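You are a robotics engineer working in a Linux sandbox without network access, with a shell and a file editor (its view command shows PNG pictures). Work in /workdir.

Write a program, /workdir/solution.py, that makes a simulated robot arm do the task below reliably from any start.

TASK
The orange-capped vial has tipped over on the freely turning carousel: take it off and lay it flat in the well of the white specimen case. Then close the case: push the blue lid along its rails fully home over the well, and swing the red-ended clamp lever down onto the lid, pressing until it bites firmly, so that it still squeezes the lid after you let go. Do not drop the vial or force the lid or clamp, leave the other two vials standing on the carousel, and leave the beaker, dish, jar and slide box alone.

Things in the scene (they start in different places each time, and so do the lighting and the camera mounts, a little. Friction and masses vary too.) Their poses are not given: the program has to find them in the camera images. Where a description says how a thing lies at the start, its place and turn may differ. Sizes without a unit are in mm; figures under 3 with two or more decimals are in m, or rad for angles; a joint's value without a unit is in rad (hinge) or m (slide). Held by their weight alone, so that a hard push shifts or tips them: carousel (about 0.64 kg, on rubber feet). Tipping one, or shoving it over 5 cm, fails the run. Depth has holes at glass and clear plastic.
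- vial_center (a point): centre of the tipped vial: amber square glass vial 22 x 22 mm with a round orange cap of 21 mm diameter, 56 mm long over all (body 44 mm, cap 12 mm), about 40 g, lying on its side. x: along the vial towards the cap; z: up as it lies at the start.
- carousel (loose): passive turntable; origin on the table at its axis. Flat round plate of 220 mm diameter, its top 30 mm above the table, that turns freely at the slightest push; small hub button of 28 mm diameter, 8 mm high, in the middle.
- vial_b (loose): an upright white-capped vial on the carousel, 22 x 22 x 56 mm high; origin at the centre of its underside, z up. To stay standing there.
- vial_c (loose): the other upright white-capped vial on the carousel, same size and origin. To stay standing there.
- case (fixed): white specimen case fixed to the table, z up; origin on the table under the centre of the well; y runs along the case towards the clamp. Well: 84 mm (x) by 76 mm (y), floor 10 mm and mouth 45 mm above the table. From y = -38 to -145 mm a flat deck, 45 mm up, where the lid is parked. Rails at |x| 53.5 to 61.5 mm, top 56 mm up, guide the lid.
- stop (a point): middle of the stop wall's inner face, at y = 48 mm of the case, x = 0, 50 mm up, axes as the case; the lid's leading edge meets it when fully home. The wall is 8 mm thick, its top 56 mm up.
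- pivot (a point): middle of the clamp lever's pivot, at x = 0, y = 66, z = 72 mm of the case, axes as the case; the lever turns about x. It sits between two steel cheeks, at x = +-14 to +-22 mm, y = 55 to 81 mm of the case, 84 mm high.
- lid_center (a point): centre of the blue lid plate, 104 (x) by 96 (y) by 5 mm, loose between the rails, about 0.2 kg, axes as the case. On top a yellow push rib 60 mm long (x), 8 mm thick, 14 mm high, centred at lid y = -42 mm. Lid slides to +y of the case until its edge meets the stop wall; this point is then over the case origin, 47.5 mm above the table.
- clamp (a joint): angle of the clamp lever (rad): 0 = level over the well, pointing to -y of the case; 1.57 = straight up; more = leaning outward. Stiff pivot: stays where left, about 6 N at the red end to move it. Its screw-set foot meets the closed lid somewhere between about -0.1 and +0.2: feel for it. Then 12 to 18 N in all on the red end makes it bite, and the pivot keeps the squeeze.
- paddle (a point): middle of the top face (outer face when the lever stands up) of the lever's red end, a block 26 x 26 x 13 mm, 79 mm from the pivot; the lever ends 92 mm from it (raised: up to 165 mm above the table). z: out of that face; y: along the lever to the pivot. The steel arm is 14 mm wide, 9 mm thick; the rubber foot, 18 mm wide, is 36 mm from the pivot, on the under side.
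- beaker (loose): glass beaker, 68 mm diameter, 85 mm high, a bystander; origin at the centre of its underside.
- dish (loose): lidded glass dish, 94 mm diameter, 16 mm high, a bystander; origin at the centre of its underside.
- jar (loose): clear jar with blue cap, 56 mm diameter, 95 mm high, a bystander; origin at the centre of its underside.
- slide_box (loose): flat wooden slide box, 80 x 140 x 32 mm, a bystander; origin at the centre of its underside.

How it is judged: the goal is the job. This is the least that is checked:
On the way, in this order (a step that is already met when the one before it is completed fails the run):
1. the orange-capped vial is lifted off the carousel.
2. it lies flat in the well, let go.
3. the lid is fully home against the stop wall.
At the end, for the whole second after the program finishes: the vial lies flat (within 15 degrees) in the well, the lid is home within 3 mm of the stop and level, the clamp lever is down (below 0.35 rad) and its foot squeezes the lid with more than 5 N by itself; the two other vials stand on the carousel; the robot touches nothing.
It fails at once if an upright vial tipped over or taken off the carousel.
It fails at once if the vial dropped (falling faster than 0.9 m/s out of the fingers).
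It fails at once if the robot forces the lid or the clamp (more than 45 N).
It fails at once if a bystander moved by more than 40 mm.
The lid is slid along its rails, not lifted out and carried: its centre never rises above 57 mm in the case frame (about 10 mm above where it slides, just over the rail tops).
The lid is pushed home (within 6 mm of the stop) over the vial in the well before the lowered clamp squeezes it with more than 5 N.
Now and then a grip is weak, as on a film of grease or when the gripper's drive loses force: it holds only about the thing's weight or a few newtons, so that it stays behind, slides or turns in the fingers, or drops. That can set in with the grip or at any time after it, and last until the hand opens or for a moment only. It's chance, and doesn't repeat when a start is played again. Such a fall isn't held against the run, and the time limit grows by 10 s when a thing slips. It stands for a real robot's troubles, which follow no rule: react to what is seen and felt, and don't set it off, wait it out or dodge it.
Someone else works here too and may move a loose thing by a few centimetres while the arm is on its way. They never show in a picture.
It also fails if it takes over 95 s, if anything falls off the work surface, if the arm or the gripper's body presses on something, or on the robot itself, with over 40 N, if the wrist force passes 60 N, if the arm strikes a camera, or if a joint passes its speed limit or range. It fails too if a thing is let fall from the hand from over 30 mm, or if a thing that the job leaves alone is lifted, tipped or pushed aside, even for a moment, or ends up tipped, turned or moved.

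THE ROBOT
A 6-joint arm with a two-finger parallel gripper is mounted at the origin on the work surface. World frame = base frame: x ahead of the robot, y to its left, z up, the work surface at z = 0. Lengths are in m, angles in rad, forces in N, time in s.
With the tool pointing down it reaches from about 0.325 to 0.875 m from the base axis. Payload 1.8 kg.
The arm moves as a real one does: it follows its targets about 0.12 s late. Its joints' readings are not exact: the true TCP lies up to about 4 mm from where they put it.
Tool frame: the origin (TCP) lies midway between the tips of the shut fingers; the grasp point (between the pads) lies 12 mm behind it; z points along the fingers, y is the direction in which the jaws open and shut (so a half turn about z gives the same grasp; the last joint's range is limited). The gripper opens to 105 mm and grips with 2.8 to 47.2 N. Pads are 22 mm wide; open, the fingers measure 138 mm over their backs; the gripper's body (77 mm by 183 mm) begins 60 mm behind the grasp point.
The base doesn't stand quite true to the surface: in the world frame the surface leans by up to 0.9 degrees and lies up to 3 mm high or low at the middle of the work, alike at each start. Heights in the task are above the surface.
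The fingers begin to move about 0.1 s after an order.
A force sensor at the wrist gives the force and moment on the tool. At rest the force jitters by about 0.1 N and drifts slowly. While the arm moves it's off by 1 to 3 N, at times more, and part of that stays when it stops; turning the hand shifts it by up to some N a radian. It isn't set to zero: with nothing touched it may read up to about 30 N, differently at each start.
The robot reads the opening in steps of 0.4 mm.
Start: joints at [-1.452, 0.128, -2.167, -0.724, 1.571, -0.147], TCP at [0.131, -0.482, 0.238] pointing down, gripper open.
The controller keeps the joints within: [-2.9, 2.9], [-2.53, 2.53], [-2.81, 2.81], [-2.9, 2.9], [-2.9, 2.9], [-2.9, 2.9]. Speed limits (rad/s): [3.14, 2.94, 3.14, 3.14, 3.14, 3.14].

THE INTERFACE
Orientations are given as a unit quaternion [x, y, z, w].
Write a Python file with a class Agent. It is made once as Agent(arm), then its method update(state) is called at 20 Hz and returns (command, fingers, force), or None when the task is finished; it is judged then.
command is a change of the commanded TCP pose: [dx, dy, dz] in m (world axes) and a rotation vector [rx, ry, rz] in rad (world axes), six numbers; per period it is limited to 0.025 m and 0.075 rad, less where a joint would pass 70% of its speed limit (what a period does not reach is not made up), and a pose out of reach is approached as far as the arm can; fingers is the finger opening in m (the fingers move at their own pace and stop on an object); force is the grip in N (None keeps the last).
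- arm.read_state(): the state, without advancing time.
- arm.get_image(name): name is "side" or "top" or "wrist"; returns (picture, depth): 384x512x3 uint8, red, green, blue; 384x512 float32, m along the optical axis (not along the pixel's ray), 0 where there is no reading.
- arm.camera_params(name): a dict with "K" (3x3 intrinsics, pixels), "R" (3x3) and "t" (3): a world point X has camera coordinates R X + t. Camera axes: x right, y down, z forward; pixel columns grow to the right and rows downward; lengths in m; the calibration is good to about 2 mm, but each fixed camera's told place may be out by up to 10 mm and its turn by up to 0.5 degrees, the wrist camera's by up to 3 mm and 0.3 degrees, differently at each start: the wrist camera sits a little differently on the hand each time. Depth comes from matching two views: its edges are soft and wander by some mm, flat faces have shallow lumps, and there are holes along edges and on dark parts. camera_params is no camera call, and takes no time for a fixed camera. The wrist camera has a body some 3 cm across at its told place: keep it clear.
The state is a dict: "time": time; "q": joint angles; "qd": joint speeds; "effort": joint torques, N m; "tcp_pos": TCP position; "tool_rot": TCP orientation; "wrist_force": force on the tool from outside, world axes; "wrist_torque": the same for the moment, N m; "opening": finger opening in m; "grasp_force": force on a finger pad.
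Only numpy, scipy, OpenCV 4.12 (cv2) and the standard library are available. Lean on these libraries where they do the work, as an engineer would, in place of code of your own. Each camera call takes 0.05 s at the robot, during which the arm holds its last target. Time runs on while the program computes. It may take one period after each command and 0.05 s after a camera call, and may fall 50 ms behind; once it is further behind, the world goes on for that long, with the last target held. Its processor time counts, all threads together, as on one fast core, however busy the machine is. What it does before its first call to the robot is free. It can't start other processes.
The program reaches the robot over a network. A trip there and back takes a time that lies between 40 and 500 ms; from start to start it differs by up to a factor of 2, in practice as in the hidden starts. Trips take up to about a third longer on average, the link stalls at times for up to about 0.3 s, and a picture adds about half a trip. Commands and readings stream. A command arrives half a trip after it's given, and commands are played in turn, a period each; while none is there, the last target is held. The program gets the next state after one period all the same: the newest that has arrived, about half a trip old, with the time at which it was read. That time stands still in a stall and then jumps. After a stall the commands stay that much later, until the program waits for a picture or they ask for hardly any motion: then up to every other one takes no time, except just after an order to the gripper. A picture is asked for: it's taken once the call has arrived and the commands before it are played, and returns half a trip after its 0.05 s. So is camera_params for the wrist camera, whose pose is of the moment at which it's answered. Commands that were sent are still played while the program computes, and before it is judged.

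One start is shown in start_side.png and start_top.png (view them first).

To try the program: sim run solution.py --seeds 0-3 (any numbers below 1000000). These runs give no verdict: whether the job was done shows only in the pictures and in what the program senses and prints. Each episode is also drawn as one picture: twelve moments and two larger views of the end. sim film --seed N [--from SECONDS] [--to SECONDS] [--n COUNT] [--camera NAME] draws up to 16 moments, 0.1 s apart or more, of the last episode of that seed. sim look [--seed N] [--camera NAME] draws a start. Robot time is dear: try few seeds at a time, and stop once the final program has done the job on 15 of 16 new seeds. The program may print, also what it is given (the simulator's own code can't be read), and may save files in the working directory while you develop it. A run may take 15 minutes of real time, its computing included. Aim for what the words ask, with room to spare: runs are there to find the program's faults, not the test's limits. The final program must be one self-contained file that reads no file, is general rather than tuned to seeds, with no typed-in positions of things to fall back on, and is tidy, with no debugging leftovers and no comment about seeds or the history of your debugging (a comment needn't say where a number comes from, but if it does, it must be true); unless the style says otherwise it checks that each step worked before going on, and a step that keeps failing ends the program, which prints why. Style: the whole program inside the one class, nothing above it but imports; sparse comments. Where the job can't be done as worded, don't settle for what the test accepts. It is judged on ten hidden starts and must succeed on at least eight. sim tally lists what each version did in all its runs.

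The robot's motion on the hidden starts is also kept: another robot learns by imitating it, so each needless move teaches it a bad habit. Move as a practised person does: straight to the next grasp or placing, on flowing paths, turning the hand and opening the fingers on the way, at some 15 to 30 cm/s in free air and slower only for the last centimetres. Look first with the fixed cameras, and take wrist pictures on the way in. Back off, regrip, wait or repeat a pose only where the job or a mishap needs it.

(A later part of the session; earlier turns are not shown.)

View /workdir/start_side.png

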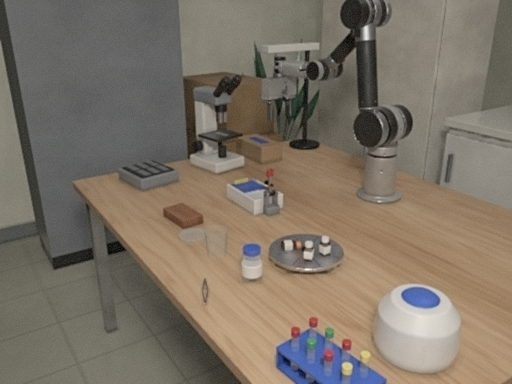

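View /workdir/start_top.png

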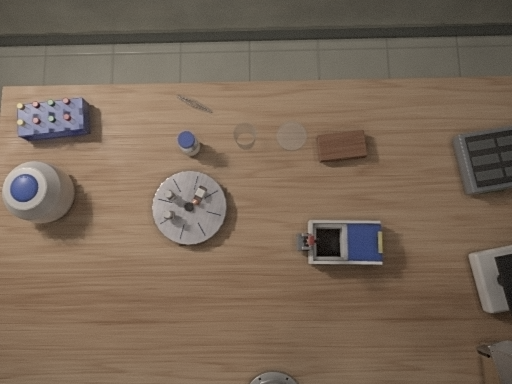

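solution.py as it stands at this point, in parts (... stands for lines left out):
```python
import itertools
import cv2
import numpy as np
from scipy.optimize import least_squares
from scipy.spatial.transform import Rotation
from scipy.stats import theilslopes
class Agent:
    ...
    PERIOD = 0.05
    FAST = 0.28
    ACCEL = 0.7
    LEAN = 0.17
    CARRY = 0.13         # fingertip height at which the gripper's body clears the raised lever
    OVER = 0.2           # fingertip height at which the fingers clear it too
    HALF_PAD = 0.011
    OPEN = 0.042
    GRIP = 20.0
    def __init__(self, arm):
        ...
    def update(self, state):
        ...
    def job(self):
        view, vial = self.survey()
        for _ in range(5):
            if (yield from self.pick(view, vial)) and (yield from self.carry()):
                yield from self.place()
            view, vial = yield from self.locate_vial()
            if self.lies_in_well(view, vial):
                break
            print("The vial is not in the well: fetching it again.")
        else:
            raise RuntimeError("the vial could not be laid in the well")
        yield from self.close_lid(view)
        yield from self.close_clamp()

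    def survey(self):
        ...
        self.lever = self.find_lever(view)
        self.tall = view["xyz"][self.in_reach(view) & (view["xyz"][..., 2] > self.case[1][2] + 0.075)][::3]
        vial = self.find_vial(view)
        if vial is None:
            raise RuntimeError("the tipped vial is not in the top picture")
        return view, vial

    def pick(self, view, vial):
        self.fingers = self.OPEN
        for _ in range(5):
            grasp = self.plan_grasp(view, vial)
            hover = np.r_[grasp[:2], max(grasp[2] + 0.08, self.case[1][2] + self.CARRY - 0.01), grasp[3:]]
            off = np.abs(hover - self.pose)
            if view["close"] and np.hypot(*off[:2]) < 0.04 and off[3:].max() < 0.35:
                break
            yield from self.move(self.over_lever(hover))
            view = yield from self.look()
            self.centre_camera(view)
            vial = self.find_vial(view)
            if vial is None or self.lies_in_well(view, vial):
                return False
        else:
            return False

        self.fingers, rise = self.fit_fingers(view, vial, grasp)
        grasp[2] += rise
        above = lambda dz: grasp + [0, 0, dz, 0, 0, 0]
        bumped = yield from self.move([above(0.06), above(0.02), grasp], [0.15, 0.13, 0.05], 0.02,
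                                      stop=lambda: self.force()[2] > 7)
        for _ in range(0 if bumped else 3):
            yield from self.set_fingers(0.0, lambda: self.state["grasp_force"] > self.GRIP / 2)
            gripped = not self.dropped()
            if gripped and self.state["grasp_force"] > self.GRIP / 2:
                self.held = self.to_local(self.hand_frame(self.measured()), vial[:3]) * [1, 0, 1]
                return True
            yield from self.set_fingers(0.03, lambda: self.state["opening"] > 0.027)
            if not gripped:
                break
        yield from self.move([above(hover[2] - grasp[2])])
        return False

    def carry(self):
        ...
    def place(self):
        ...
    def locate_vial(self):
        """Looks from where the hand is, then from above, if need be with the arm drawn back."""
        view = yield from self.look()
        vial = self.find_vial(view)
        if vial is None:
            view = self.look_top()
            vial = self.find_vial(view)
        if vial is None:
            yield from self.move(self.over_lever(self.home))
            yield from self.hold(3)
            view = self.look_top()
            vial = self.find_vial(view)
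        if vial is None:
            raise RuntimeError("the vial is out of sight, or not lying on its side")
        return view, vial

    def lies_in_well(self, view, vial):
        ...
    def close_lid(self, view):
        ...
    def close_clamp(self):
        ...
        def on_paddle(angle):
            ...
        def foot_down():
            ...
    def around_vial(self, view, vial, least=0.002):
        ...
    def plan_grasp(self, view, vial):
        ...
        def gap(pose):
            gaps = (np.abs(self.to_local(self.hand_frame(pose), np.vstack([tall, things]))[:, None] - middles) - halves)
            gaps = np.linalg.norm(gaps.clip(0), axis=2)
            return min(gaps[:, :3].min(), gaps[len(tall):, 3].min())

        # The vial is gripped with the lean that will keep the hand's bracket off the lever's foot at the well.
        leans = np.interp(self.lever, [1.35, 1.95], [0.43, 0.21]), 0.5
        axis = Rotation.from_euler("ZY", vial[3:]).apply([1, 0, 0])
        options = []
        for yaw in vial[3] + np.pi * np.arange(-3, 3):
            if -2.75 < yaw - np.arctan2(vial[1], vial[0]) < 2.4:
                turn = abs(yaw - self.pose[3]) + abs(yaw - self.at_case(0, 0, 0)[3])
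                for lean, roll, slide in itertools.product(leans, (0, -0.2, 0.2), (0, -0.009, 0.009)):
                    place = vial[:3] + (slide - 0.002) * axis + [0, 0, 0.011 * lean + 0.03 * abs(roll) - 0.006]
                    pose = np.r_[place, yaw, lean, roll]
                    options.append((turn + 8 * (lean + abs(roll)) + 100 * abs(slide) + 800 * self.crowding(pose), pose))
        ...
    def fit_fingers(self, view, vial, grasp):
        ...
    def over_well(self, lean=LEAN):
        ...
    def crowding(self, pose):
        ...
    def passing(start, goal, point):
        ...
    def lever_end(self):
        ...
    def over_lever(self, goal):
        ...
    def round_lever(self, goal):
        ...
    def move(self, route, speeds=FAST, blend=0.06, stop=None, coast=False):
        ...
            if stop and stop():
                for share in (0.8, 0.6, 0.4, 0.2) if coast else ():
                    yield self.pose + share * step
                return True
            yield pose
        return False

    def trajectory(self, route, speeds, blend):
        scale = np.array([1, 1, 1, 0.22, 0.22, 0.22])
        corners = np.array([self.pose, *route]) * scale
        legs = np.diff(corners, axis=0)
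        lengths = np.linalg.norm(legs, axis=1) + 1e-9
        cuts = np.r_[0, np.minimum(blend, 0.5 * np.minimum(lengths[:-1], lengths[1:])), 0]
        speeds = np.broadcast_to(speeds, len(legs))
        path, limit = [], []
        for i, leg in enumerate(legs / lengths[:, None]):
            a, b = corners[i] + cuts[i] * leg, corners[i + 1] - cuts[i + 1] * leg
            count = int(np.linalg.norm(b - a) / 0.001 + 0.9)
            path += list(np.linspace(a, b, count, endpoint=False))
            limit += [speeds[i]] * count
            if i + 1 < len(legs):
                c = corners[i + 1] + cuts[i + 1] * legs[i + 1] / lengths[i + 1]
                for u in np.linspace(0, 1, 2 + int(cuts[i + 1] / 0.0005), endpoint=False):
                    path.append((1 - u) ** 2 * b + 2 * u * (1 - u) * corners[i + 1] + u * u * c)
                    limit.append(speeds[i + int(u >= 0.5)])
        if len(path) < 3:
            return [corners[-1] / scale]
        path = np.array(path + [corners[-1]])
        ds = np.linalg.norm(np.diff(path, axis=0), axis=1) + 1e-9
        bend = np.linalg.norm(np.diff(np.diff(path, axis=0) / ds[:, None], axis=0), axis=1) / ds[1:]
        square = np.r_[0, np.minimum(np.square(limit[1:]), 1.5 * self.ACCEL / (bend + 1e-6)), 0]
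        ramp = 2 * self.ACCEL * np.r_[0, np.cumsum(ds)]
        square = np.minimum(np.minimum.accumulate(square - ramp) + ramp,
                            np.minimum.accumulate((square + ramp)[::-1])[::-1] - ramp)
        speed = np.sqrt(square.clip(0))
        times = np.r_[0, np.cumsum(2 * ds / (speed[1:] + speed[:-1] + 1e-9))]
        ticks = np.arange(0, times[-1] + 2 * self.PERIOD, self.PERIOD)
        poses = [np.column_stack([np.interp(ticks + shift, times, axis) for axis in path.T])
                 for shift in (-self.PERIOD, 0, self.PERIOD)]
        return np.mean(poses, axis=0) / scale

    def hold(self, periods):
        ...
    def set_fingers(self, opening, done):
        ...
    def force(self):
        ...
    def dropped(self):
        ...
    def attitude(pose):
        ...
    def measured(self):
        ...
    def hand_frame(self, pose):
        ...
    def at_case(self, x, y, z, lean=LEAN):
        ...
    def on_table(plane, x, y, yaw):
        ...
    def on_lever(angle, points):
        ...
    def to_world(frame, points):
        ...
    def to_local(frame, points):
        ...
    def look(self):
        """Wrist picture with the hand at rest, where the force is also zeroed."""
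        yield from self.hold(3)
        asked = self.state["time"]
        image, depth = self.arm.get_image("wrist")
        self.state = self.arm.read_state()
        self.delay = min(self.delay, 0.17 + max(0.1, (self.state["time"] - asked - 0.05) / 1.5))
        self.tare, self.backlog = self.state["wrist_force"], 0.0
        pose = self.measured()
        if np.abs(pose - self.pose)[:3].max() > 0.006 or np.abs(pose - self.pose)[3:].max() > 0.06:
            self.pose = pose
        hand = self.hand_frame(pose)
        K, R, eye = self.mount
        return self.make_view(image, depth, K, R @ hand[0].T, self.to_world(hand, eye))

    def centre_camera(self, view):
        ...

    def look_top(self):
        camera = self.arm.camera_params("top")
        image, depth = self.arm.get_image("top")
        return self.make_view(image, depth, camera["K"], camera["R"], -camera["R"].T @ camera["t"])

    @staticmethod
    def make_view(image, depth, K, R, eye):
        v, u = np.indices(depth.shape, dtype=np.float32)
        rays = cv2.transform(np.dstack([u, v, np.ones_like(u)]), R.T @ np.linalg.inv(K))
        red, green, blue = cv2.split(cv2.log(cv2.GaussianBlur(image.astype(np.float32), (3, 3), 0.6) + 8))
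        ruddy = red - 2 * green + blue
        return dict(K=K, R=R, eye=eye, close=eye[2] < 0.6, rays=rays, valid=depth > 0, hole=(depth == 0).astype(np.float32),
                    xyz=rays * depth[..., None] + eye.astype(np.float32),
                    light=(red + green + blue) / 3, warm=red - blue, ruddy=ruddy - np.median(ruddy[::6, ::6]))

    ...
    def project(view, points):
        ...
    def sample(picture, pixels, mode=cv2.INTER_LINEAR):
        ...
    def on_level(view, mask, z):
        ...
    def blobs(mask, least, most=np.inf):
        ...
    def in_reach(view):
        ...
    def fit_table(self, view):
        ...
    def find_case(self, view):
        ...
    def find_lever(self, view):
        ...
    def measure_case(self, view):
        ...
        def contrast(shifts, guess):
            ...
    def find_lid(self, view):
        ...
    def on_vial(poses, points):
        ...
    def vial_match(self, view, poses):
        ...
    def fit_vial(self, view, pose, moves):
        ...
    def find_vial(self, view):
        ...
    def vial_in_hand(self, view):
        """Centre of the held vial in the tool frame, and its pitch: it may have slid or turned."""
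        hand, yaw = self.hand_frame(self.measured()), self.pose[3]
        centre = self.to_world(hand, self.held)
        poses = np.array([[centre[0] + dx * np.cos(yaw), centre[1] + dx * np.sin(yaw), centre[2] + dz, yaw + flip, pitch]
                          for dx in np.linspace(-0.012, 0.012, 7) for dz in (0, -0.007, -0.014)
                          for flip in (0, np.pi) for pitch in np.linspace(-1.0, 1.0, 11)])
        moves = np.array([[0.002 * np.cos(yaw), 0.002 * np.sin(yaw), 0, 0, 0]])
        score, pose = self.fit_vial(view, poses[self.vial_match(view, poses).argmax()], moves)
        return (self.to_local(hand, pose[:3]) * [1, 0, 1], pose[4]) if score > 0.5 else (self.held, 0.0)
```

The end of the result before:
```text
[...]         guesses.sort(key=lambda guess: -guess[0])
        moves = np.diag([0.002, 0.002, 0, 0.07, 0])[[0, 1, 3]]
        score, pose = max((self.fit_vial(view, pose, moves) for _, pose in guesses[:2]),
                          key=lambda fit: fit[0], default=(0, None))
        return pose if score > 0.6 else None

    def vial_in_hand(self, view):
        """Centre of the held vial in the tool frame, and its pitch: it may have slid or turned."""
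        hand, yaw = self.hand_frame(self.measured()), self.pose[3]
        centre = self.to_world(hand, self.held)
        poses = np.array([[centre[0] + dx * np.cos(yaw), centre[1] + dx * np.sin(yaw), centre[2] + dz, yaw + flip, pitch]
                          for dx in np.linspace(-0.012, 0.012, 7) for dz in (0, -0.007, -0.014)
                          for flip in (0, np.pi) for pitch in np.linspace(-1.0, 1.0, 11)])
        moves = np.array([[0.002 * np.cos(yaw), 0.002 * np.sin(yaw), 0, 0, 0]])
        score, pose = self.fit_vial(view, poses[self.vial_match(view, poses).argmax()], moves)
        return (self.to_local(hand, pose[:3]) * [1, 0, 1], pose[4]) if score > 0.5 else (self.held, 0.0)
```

```bash
cd /workdir; python3 - <<'E'
s=open('solution.py').read()
def rep(a,b):
    global s
    assert a in s,a
    s=s.replace(a,b)
rep("yield from self.hold(3)\n        asked","yield from self.hold(3 + min(3, int(self.backlog)))\n        asked")
rep('''rays=rays, valid=depth > 0, hole=(depth == 0).astype(np.float32),
                    xyz=rays * depth[..., None] + eye.astype(np.float32),''','''rays=rays, valid=depth > 0,
                    xyz=rays * depth[..., None] + eye.astype(np.float32), hole=(depth == 0).astype(np.float32),''')
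rep('''    def make_view(image, depth, K, R, eye):
''','''    def make_view(image, depth, K, R, eye):
        """World points and log-colour channels: light, warm (red against blue) and ruddy (orange against wood)."""
''')
rep('''    def trajectory(self, route, speeds, blend):
''','''    def trajectory(self, route, speeds, blend):
        """One pose per period, within each leg's speed and the acceleration limit; a radian counts as 0.22 m."""
''')
rep('''        poses = np.array([[centre[0] + dx * np.cos(yaw), centre[1] + dx * np.sin(yaw), centre[2] + dz, yaw + flip, pitch]
''','''        along = np.array([np.cos(yaw), np.sin(yaw), 0])
        poses = np.array([[*(centre + dx * along + [0, 0, dz]), yaw + flip, pitch]
''')
rep('''        moves = np.array([[0.002 * np.cos(yaw), 0.002 * np.sin(yaw), 0, 0, 0]])
''','''        moves = np.array([[*(0.002 * along), 0, 0]])
''')
rep('''                    options.append((turn + 8 * (lean + abs(roll)) + 100 * abs(slide) + 800 * self.crowding(pose), pose))''','''                    effort = turn + 8 * (lean + abs(roll)) + 100 * abs(slide) + 800 * self.crowding(pose)
                    options.append((effort, pose))''')
rep('''            gaps = (np.abs(self.to_local(self.hand_frame(pose), np.vstack([tall, things]))[:, None] - middles) - halves)
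            gaps = np.linalg.norm(gaps.clip(0), axis=2)''','''            local = self.to_local(self.hand_frame(pose), np.vstack([tall, things]))
            gaps = np.linalg.norm((np.abs(local[:, None] - middles) - halves).clip(0), axis=2)''')
rep('''        for _ in range(5):
            if (yield from self.pick''','''        for _ in range(6):
            if (yield from self.pick''')
rep("    def pick(self, view, vial):\n",'''    def pick(self, view, vial):
        """Grips the vial and returns True, or ends above it and returns False."""
''')
open('solution.py','w').write(s)
E
awk 'length>120' solution.py; grep -n "print" solution.py; sim run solution.py --seeds 100-107
```

```text
47:            print("Stopped:", reason)
64:            print("The vial is not in the well: fetching it again.")
263:        print(f"Done: vial in the well, lid home, clamp pressed with {pressed:.0f} N or more.")
seed 100: ran (27.93 s, 0.08 s of it while the program computed)
  peaks (forces smoothed over 0.04 s; joint_speed as a share of its limit): {'wrist_N': 18.77, 'joint_speed': 0.27}
  printed:
    Done: vial in the well, lid home, clamp pressed with 16 N or more.
seed 101: ran (26.19 s, 0.07 s of it while the program computed)
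  peaks (forces smoothed over 0.04 s; joint_speed as a share of its limit): {'wrist_N': 15.91, 'joint_speed': 0.26}
  printed:
    Done: vial in the well, lid home, clamp pressed with 14 N or more.
seed 102: ran (25.8 s, 0.07 s of it while the program computed)
  peaks (forces smoothed over 0.04 s; joint_speed as a share of its limit): {'wrist_N': 16.15, 'joint_speed': 0.24}
  printed:
    Done: vial in the well, lid home, clamp pressed with 15 N or more.
seed 103: ran (27.74 s, 0.07 s of it while the program computed)
  peaks (forces smoothed over 0.04 s; joint_speed as a share of its limit): {'wrist_N': 22.83, 'joint_speed': 0.26}
  printed:
    Done: vial in the well, lid home, clamp pressed with 16 N or more.
seed 104: ran (28.56 s, 0.07 s of it while the program computed)
  peaks (forces smoothed over 0.04 s; joint_speed as a share of its limit): {'wrist_N': 16.33, 'joint_speed': 0.28}
  printed:
    Done: vial in the well, lid home, clamp pressed with 15 N or more.
seed 105: ran (27.97 s, 0.07 s of it while the program computed)
  peaks (forces smoothed over 0.04 s; joint_speed as a share of its limit): {'wrist_N': 17.55, 'joint_speed': 0.27}
  printed:
    Done: vial in the well, lid home, clamp pressed with 15 N or more.
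seed 106: ran (29.37 s, 0.07 s of it while the program computed)
  peaks (forces smoothed over 0.04 s; joint_speed as a share of its limit): {'wrist_N': 18.47, 'joint_speed': 0.23}
  printed:
    Done: vial in the well, lid home, clamp pressed with 15 N or more.
seed 107: ran (24.19 s, 0.07 s of it while the program computed)
  peaks (forces smoothed over 0.04 s; joint_speed as a share of its limit): {'wrist_N': 17.5, 'joint_speed': 0.32}
  printed:
    Done: vial in the well, lid home, clamp pressed with 14 N or more.
seed 100 drawn, picture: /workdir/pics/film_57_100.png
seed 101 drawn, picture: /workdir/pics/film_57_101.png
seed 102 drawn, picture: /workdir/pics/film_57_102.png
seed 103 drawn, picture: /workdir/pics/film_57_103.png
seed 104 drawn, picture: /workdir/pics/film_57_104.png
seed 105 drawn, picture: /workdir/pics/film_57_105.png
seed 106 drawn, picture: /workdir/pics/film_57_106.png
seed 107 drawn, picture: /workdir/pics/film_57_107.png
8 run
```

```bash
cd /workdir; sim run solution.py --seeds 108-115 | grep -v drawn; python3 - <<'E'
import cv2,glob,numpy as np
for n,r in (('o.png',range(100,108)),('o2.png',range(108,116))):
    T=[]
    for s in r:
        I=cv2.imread(glob.glob(f'pics/film_*_{s}.png')[0]);a=np.hstack([I[675:1075,100:500],I[775:1075,700:1150].repeat(4,0).repeat(4,1)[::3,::3]]);T.append(a)
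    cv2.imwrite(n,np.vstack([np.hstack(T[i:i+2]) for i in range(0,8,2)]))
E
```

View /workdir/o.png

View /workdir/o2.png

```text
seed 108: ran (26.06 s, 0.07 s of it while the program computed)
  peaks (forces smoothed over 0.04 s; joint_speed as a share of its limit): {'wrist_N': 15.46, 'joint_speed': 0.22}
  printed:
    Done: vial in the well, lid home, clamp pressed with 14 N or more.
seed 109: ran (29.3 s, 0.07 s of it while the program computed)
  peaks (forces smoothed over 0.04 s; joint_speed as a share of its limit): {'wrist_N': 21.78, 'joint_speed': 0.3}
  printed:
    Done: vial in the well, lid home, clamp pressed with 16 N or more.
seed 110: ran (25.67 s, 0.07 s of it while the program computed)
  peaks (forces smoothed over 0.04 s; joint_speed as a share of its limit): {'wrist_N': 17.13, 'joint_speed': 0.24}
  printed:
    Done: vial in the well, lid home, clamp pressed with 16 N or more.
seed 111: ran (25.55 s, 0.07 s of it while the program computed)
  peaks (forces smoothed over 0.04 s; joint_speed as a share of its limit): {'wrist_N': 15.48, 'joint_speed': 0.31}
  printed:
    Done: vial in the well, lid home, clamp pressed with 14 N or more.
seed 112: ran (28.67 s, 0.07 s of it while the program computed)
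  peaks (forces smoothed over 0.04 s; joint_speed as a share of its limit): {'wrist_N': 18.77, 'joint_speed': 0.3}
  printed:
    Done: vial in the well, lid home, clamp pressed with 15 N or more.
seed 113: ran (26.54 s, 0.07 s of it while the program computed)
  peaks (forces smoothed over 0.04 s; joint_speed as a share of its limit): {'wrist_N': 20.61, 'joint_speed': 0.24}
  printed:
    Done: vial in the well, lid home, clamp pressed with 16 N or more.
seed 114: ran (23.35 s, 0.07 s of it while the program computed)
  peaks (forces smoothed over 0.04 s; joint_speed as a share of its limit): {'wrist_N': 23.78, 'joint_speed': 0.28}
  printed:
    Done: vial in the well, lid home, clamp pressed with 15 N or more.
seed 115: ran (28.45 s, 0.07 s of it while the program computed)
  peaks (forces smoothed over 0.04 s; joint_speed as a share of its limit): {'wrist_N': 17.21, 'joint_speed': 0.26}
  printed:
    Done: vial in the well, lid home, clamp pressed with 16 N or more.
8 run
```

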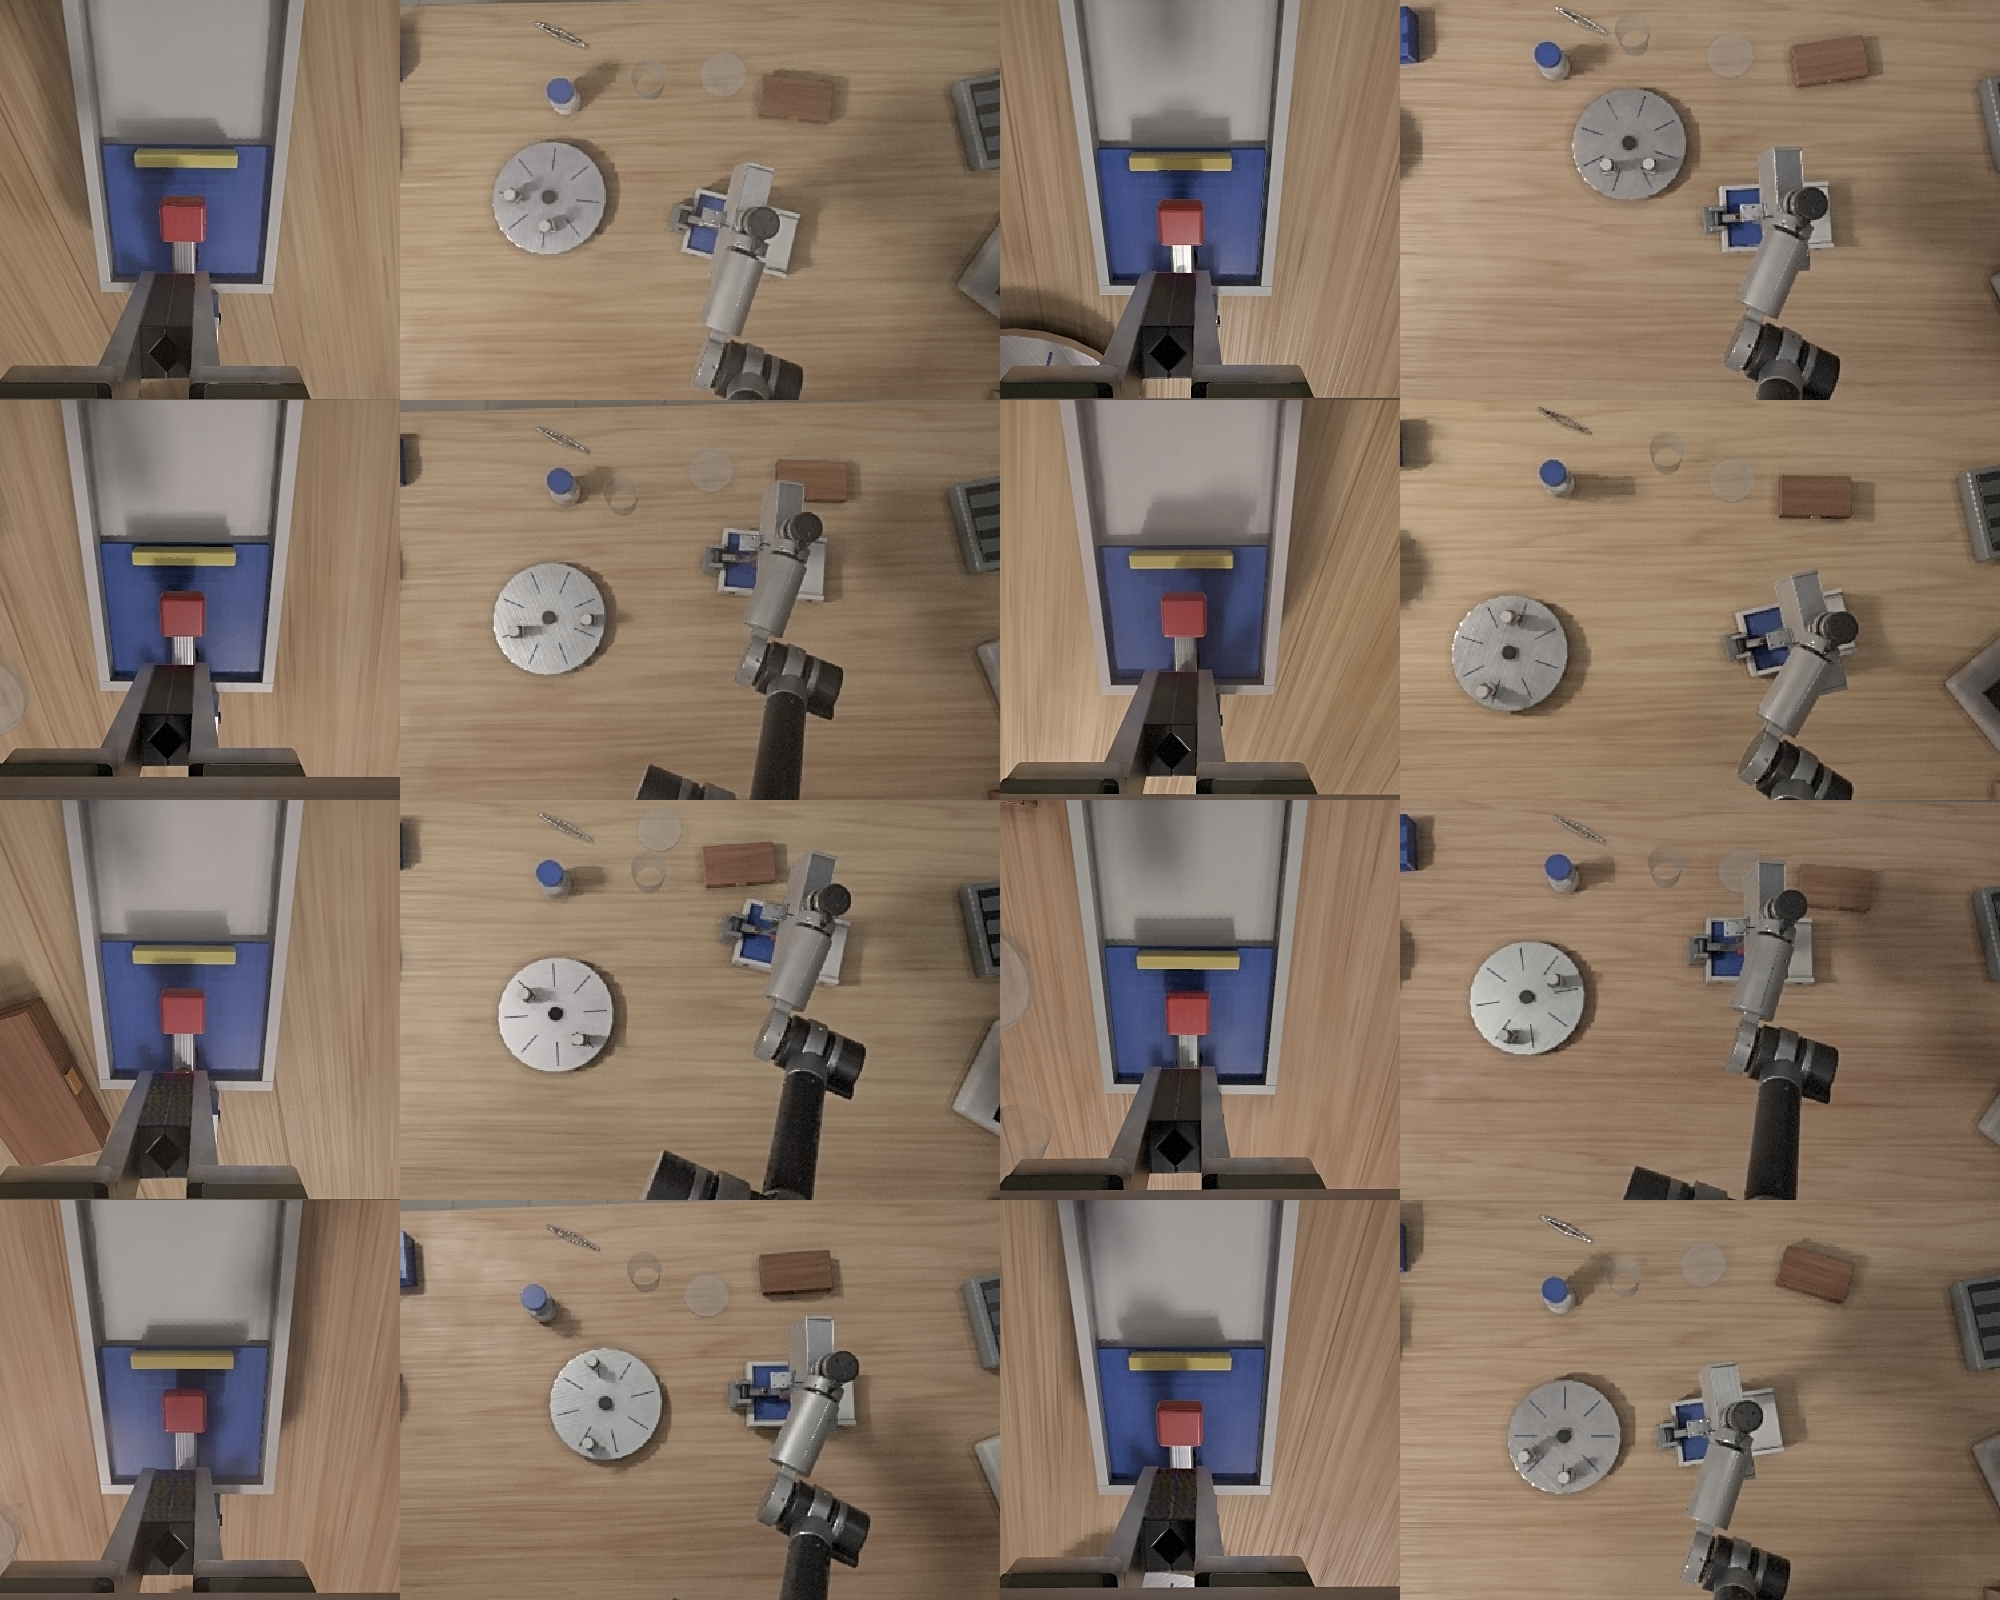

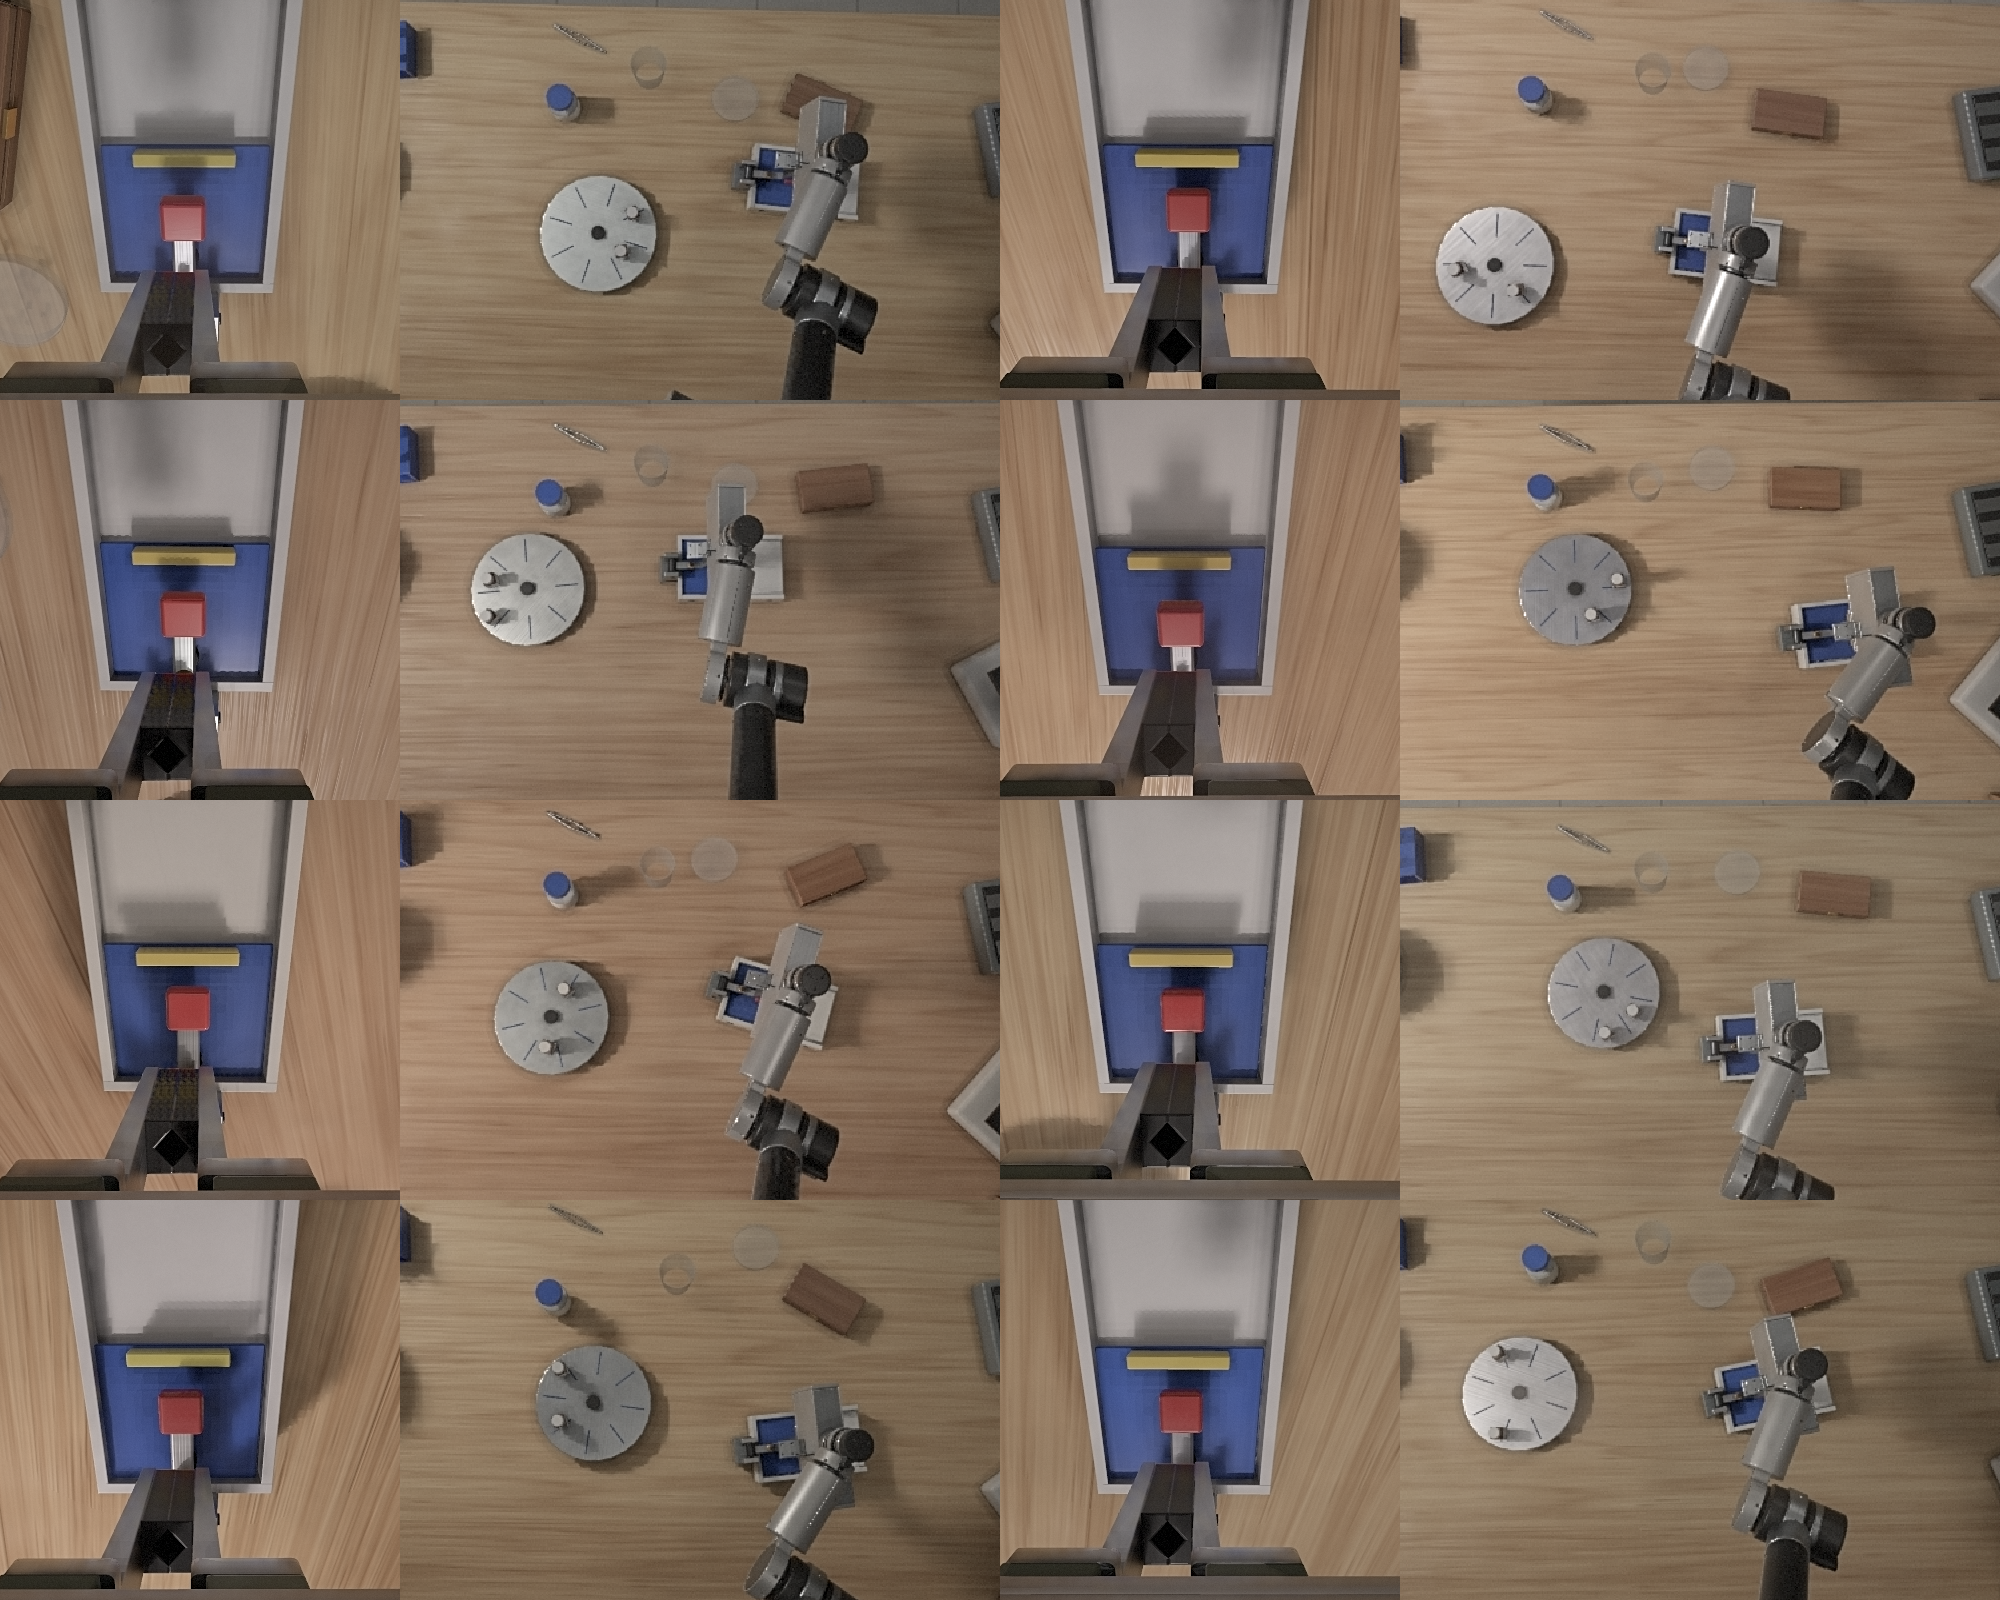

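```bash
cd /workdir; python3 - <<'E'
import numpy as np
from solution import Agent
np.set_printoptions(suppress=True,precision=3)
for name,weak,lost in (('stays behind',(4,999),13),('momentary',(4,9),999),('weak but holds',(4,999),999),('mid-carry drop',(30,999),32)):
    A=Agent(None);A.case=A.on_table(np.zeros(3),.5,-.15,.1);A.lever=1.7;A.pose=np.array([.5,.25,.04,-1.2,.3,0]);H=[A.pose]*8
    g=A.carry();k=0;op=.022
    try:
        while True:
            if k>=lost: op=0 if A.fingers==0 or op==.022 else .04
            if k==0: A.fingers=0
            p=H[-8];A.state=dict(tcp_pos=p[:3],tool_rot=A.attitude(p).as_quat(),opening=op,grasp_force=1 if weak[0]<=k<weak[1] else 20)
            A.pose=next(g);H.append(A.pose);k+=1
    except StopIteration as e:
        H=np.array(H);print(name,e.value,'%.1f s'%(k/20),'end',A.pose,'fingers',A.fingers,'max step',abs(np.diff(H,axis=0)).max(0),'min y',H[:,1].min().round(3))
E
sim tally solution.py; sed -n 1,12p solution.py; wc -l solution.py
```

```text
stays behind False 1.2 s end [ 0.5   0.25  0.13 -1.2   0.3   0.  ] fingers 0.042 max step [0.   0.   0.01 0.   0.   0.  ] min y 0.25
momentary True 3.9 s end [ 0.501 -0.162  0.125 -1.471  0.3    0.   ] fingers 0 max step [0.013 0.014 0.01  0.007 0.    0.   ] min y -0.167
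weak but holds True 3.9 s end [ 0.501 -0.162  0.125 -1.471  0.3    0.   ] fingers 0 max step [0.013 0.014 0.01  0.007 0.    0.   ] min y -0.167
mid-carry drop False 2.6 s end [ 0.404  0.028  0.13  -1.318  0.3    0.   ] fingers 0.042 max step [0.006 0.013 0.012 0.007 0.    0.   ] min y -0.036
version 1, probe.py: 2 runs, on seeds 0-1; peak wrist force 0 N, highest fall 0 mm, largest shift of a thing to be left alone 0 mm
version 2, probe.py: 12 runs, on seeds 2-13; peak wrist force 0 N, highest fall 0 mm, largest shift of a thing to be left alone 0 mm
version 3, probe.py: 3 runs, on seeds 0-2; peak wrist force 0 N, highest fall 0 mm, largest shift of a thing to be left alone 0 mm
version 4, probe.py: 3 runs, on seeds 0-2; peak wrist force 1 N, highest fall 0 mm, largest shift of a thing to be left alone 0 mm
version 5, dev.py: 1 runs, on seeds 0; peak wrist force 45 N, highest fall 0 mm, largest shift of a thing to be left alone 0 mm
version 6, dev.py: 10 runs, on seeds 0-8; peak wrist force 26 N, highest fall 0 mm, largest shift of a thing to be left alone 0 mm
version 7, probe2.py: 1 runs, on seeds 7; peak wrist force 1 N, highest fall 0 mm, largest shift of a thing to be left alone 0 mm
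version 8, drop.py: 10 runs, on seeds 7-12,16-19; peak wrist force 61 N, highest fall 102 mm, largest shift of a thing to be left alone 0 mm
version 9, moved.py: 3 runs, on seeds 13-15; peak wrist force 21 N, highest fall 1 mm, largest shift of a thing to be left alone 0 mm
version 10, dev.py: 4 runs, on seeds 7-8,12,15; peak wrist force 19 N, highest fall 0 mm, largest shift of a thing to be left alone 0 mm
version 11, solution.py as it stands: 16 runs, on seeds 100-115; peak wrist force 24 N, highest fall 1 mm, largest shift of a thing to be left alone 0 mm
import itertools

import cv2
import numpy as np
from scipy.optimize import least_squares
from scipy.spatial.transform import Rotation
from scipy.stats import theilslopes


class Agent:
    """Lays the tipped vial in the case, slides the lid home and clamps it.

722 solution.py
```

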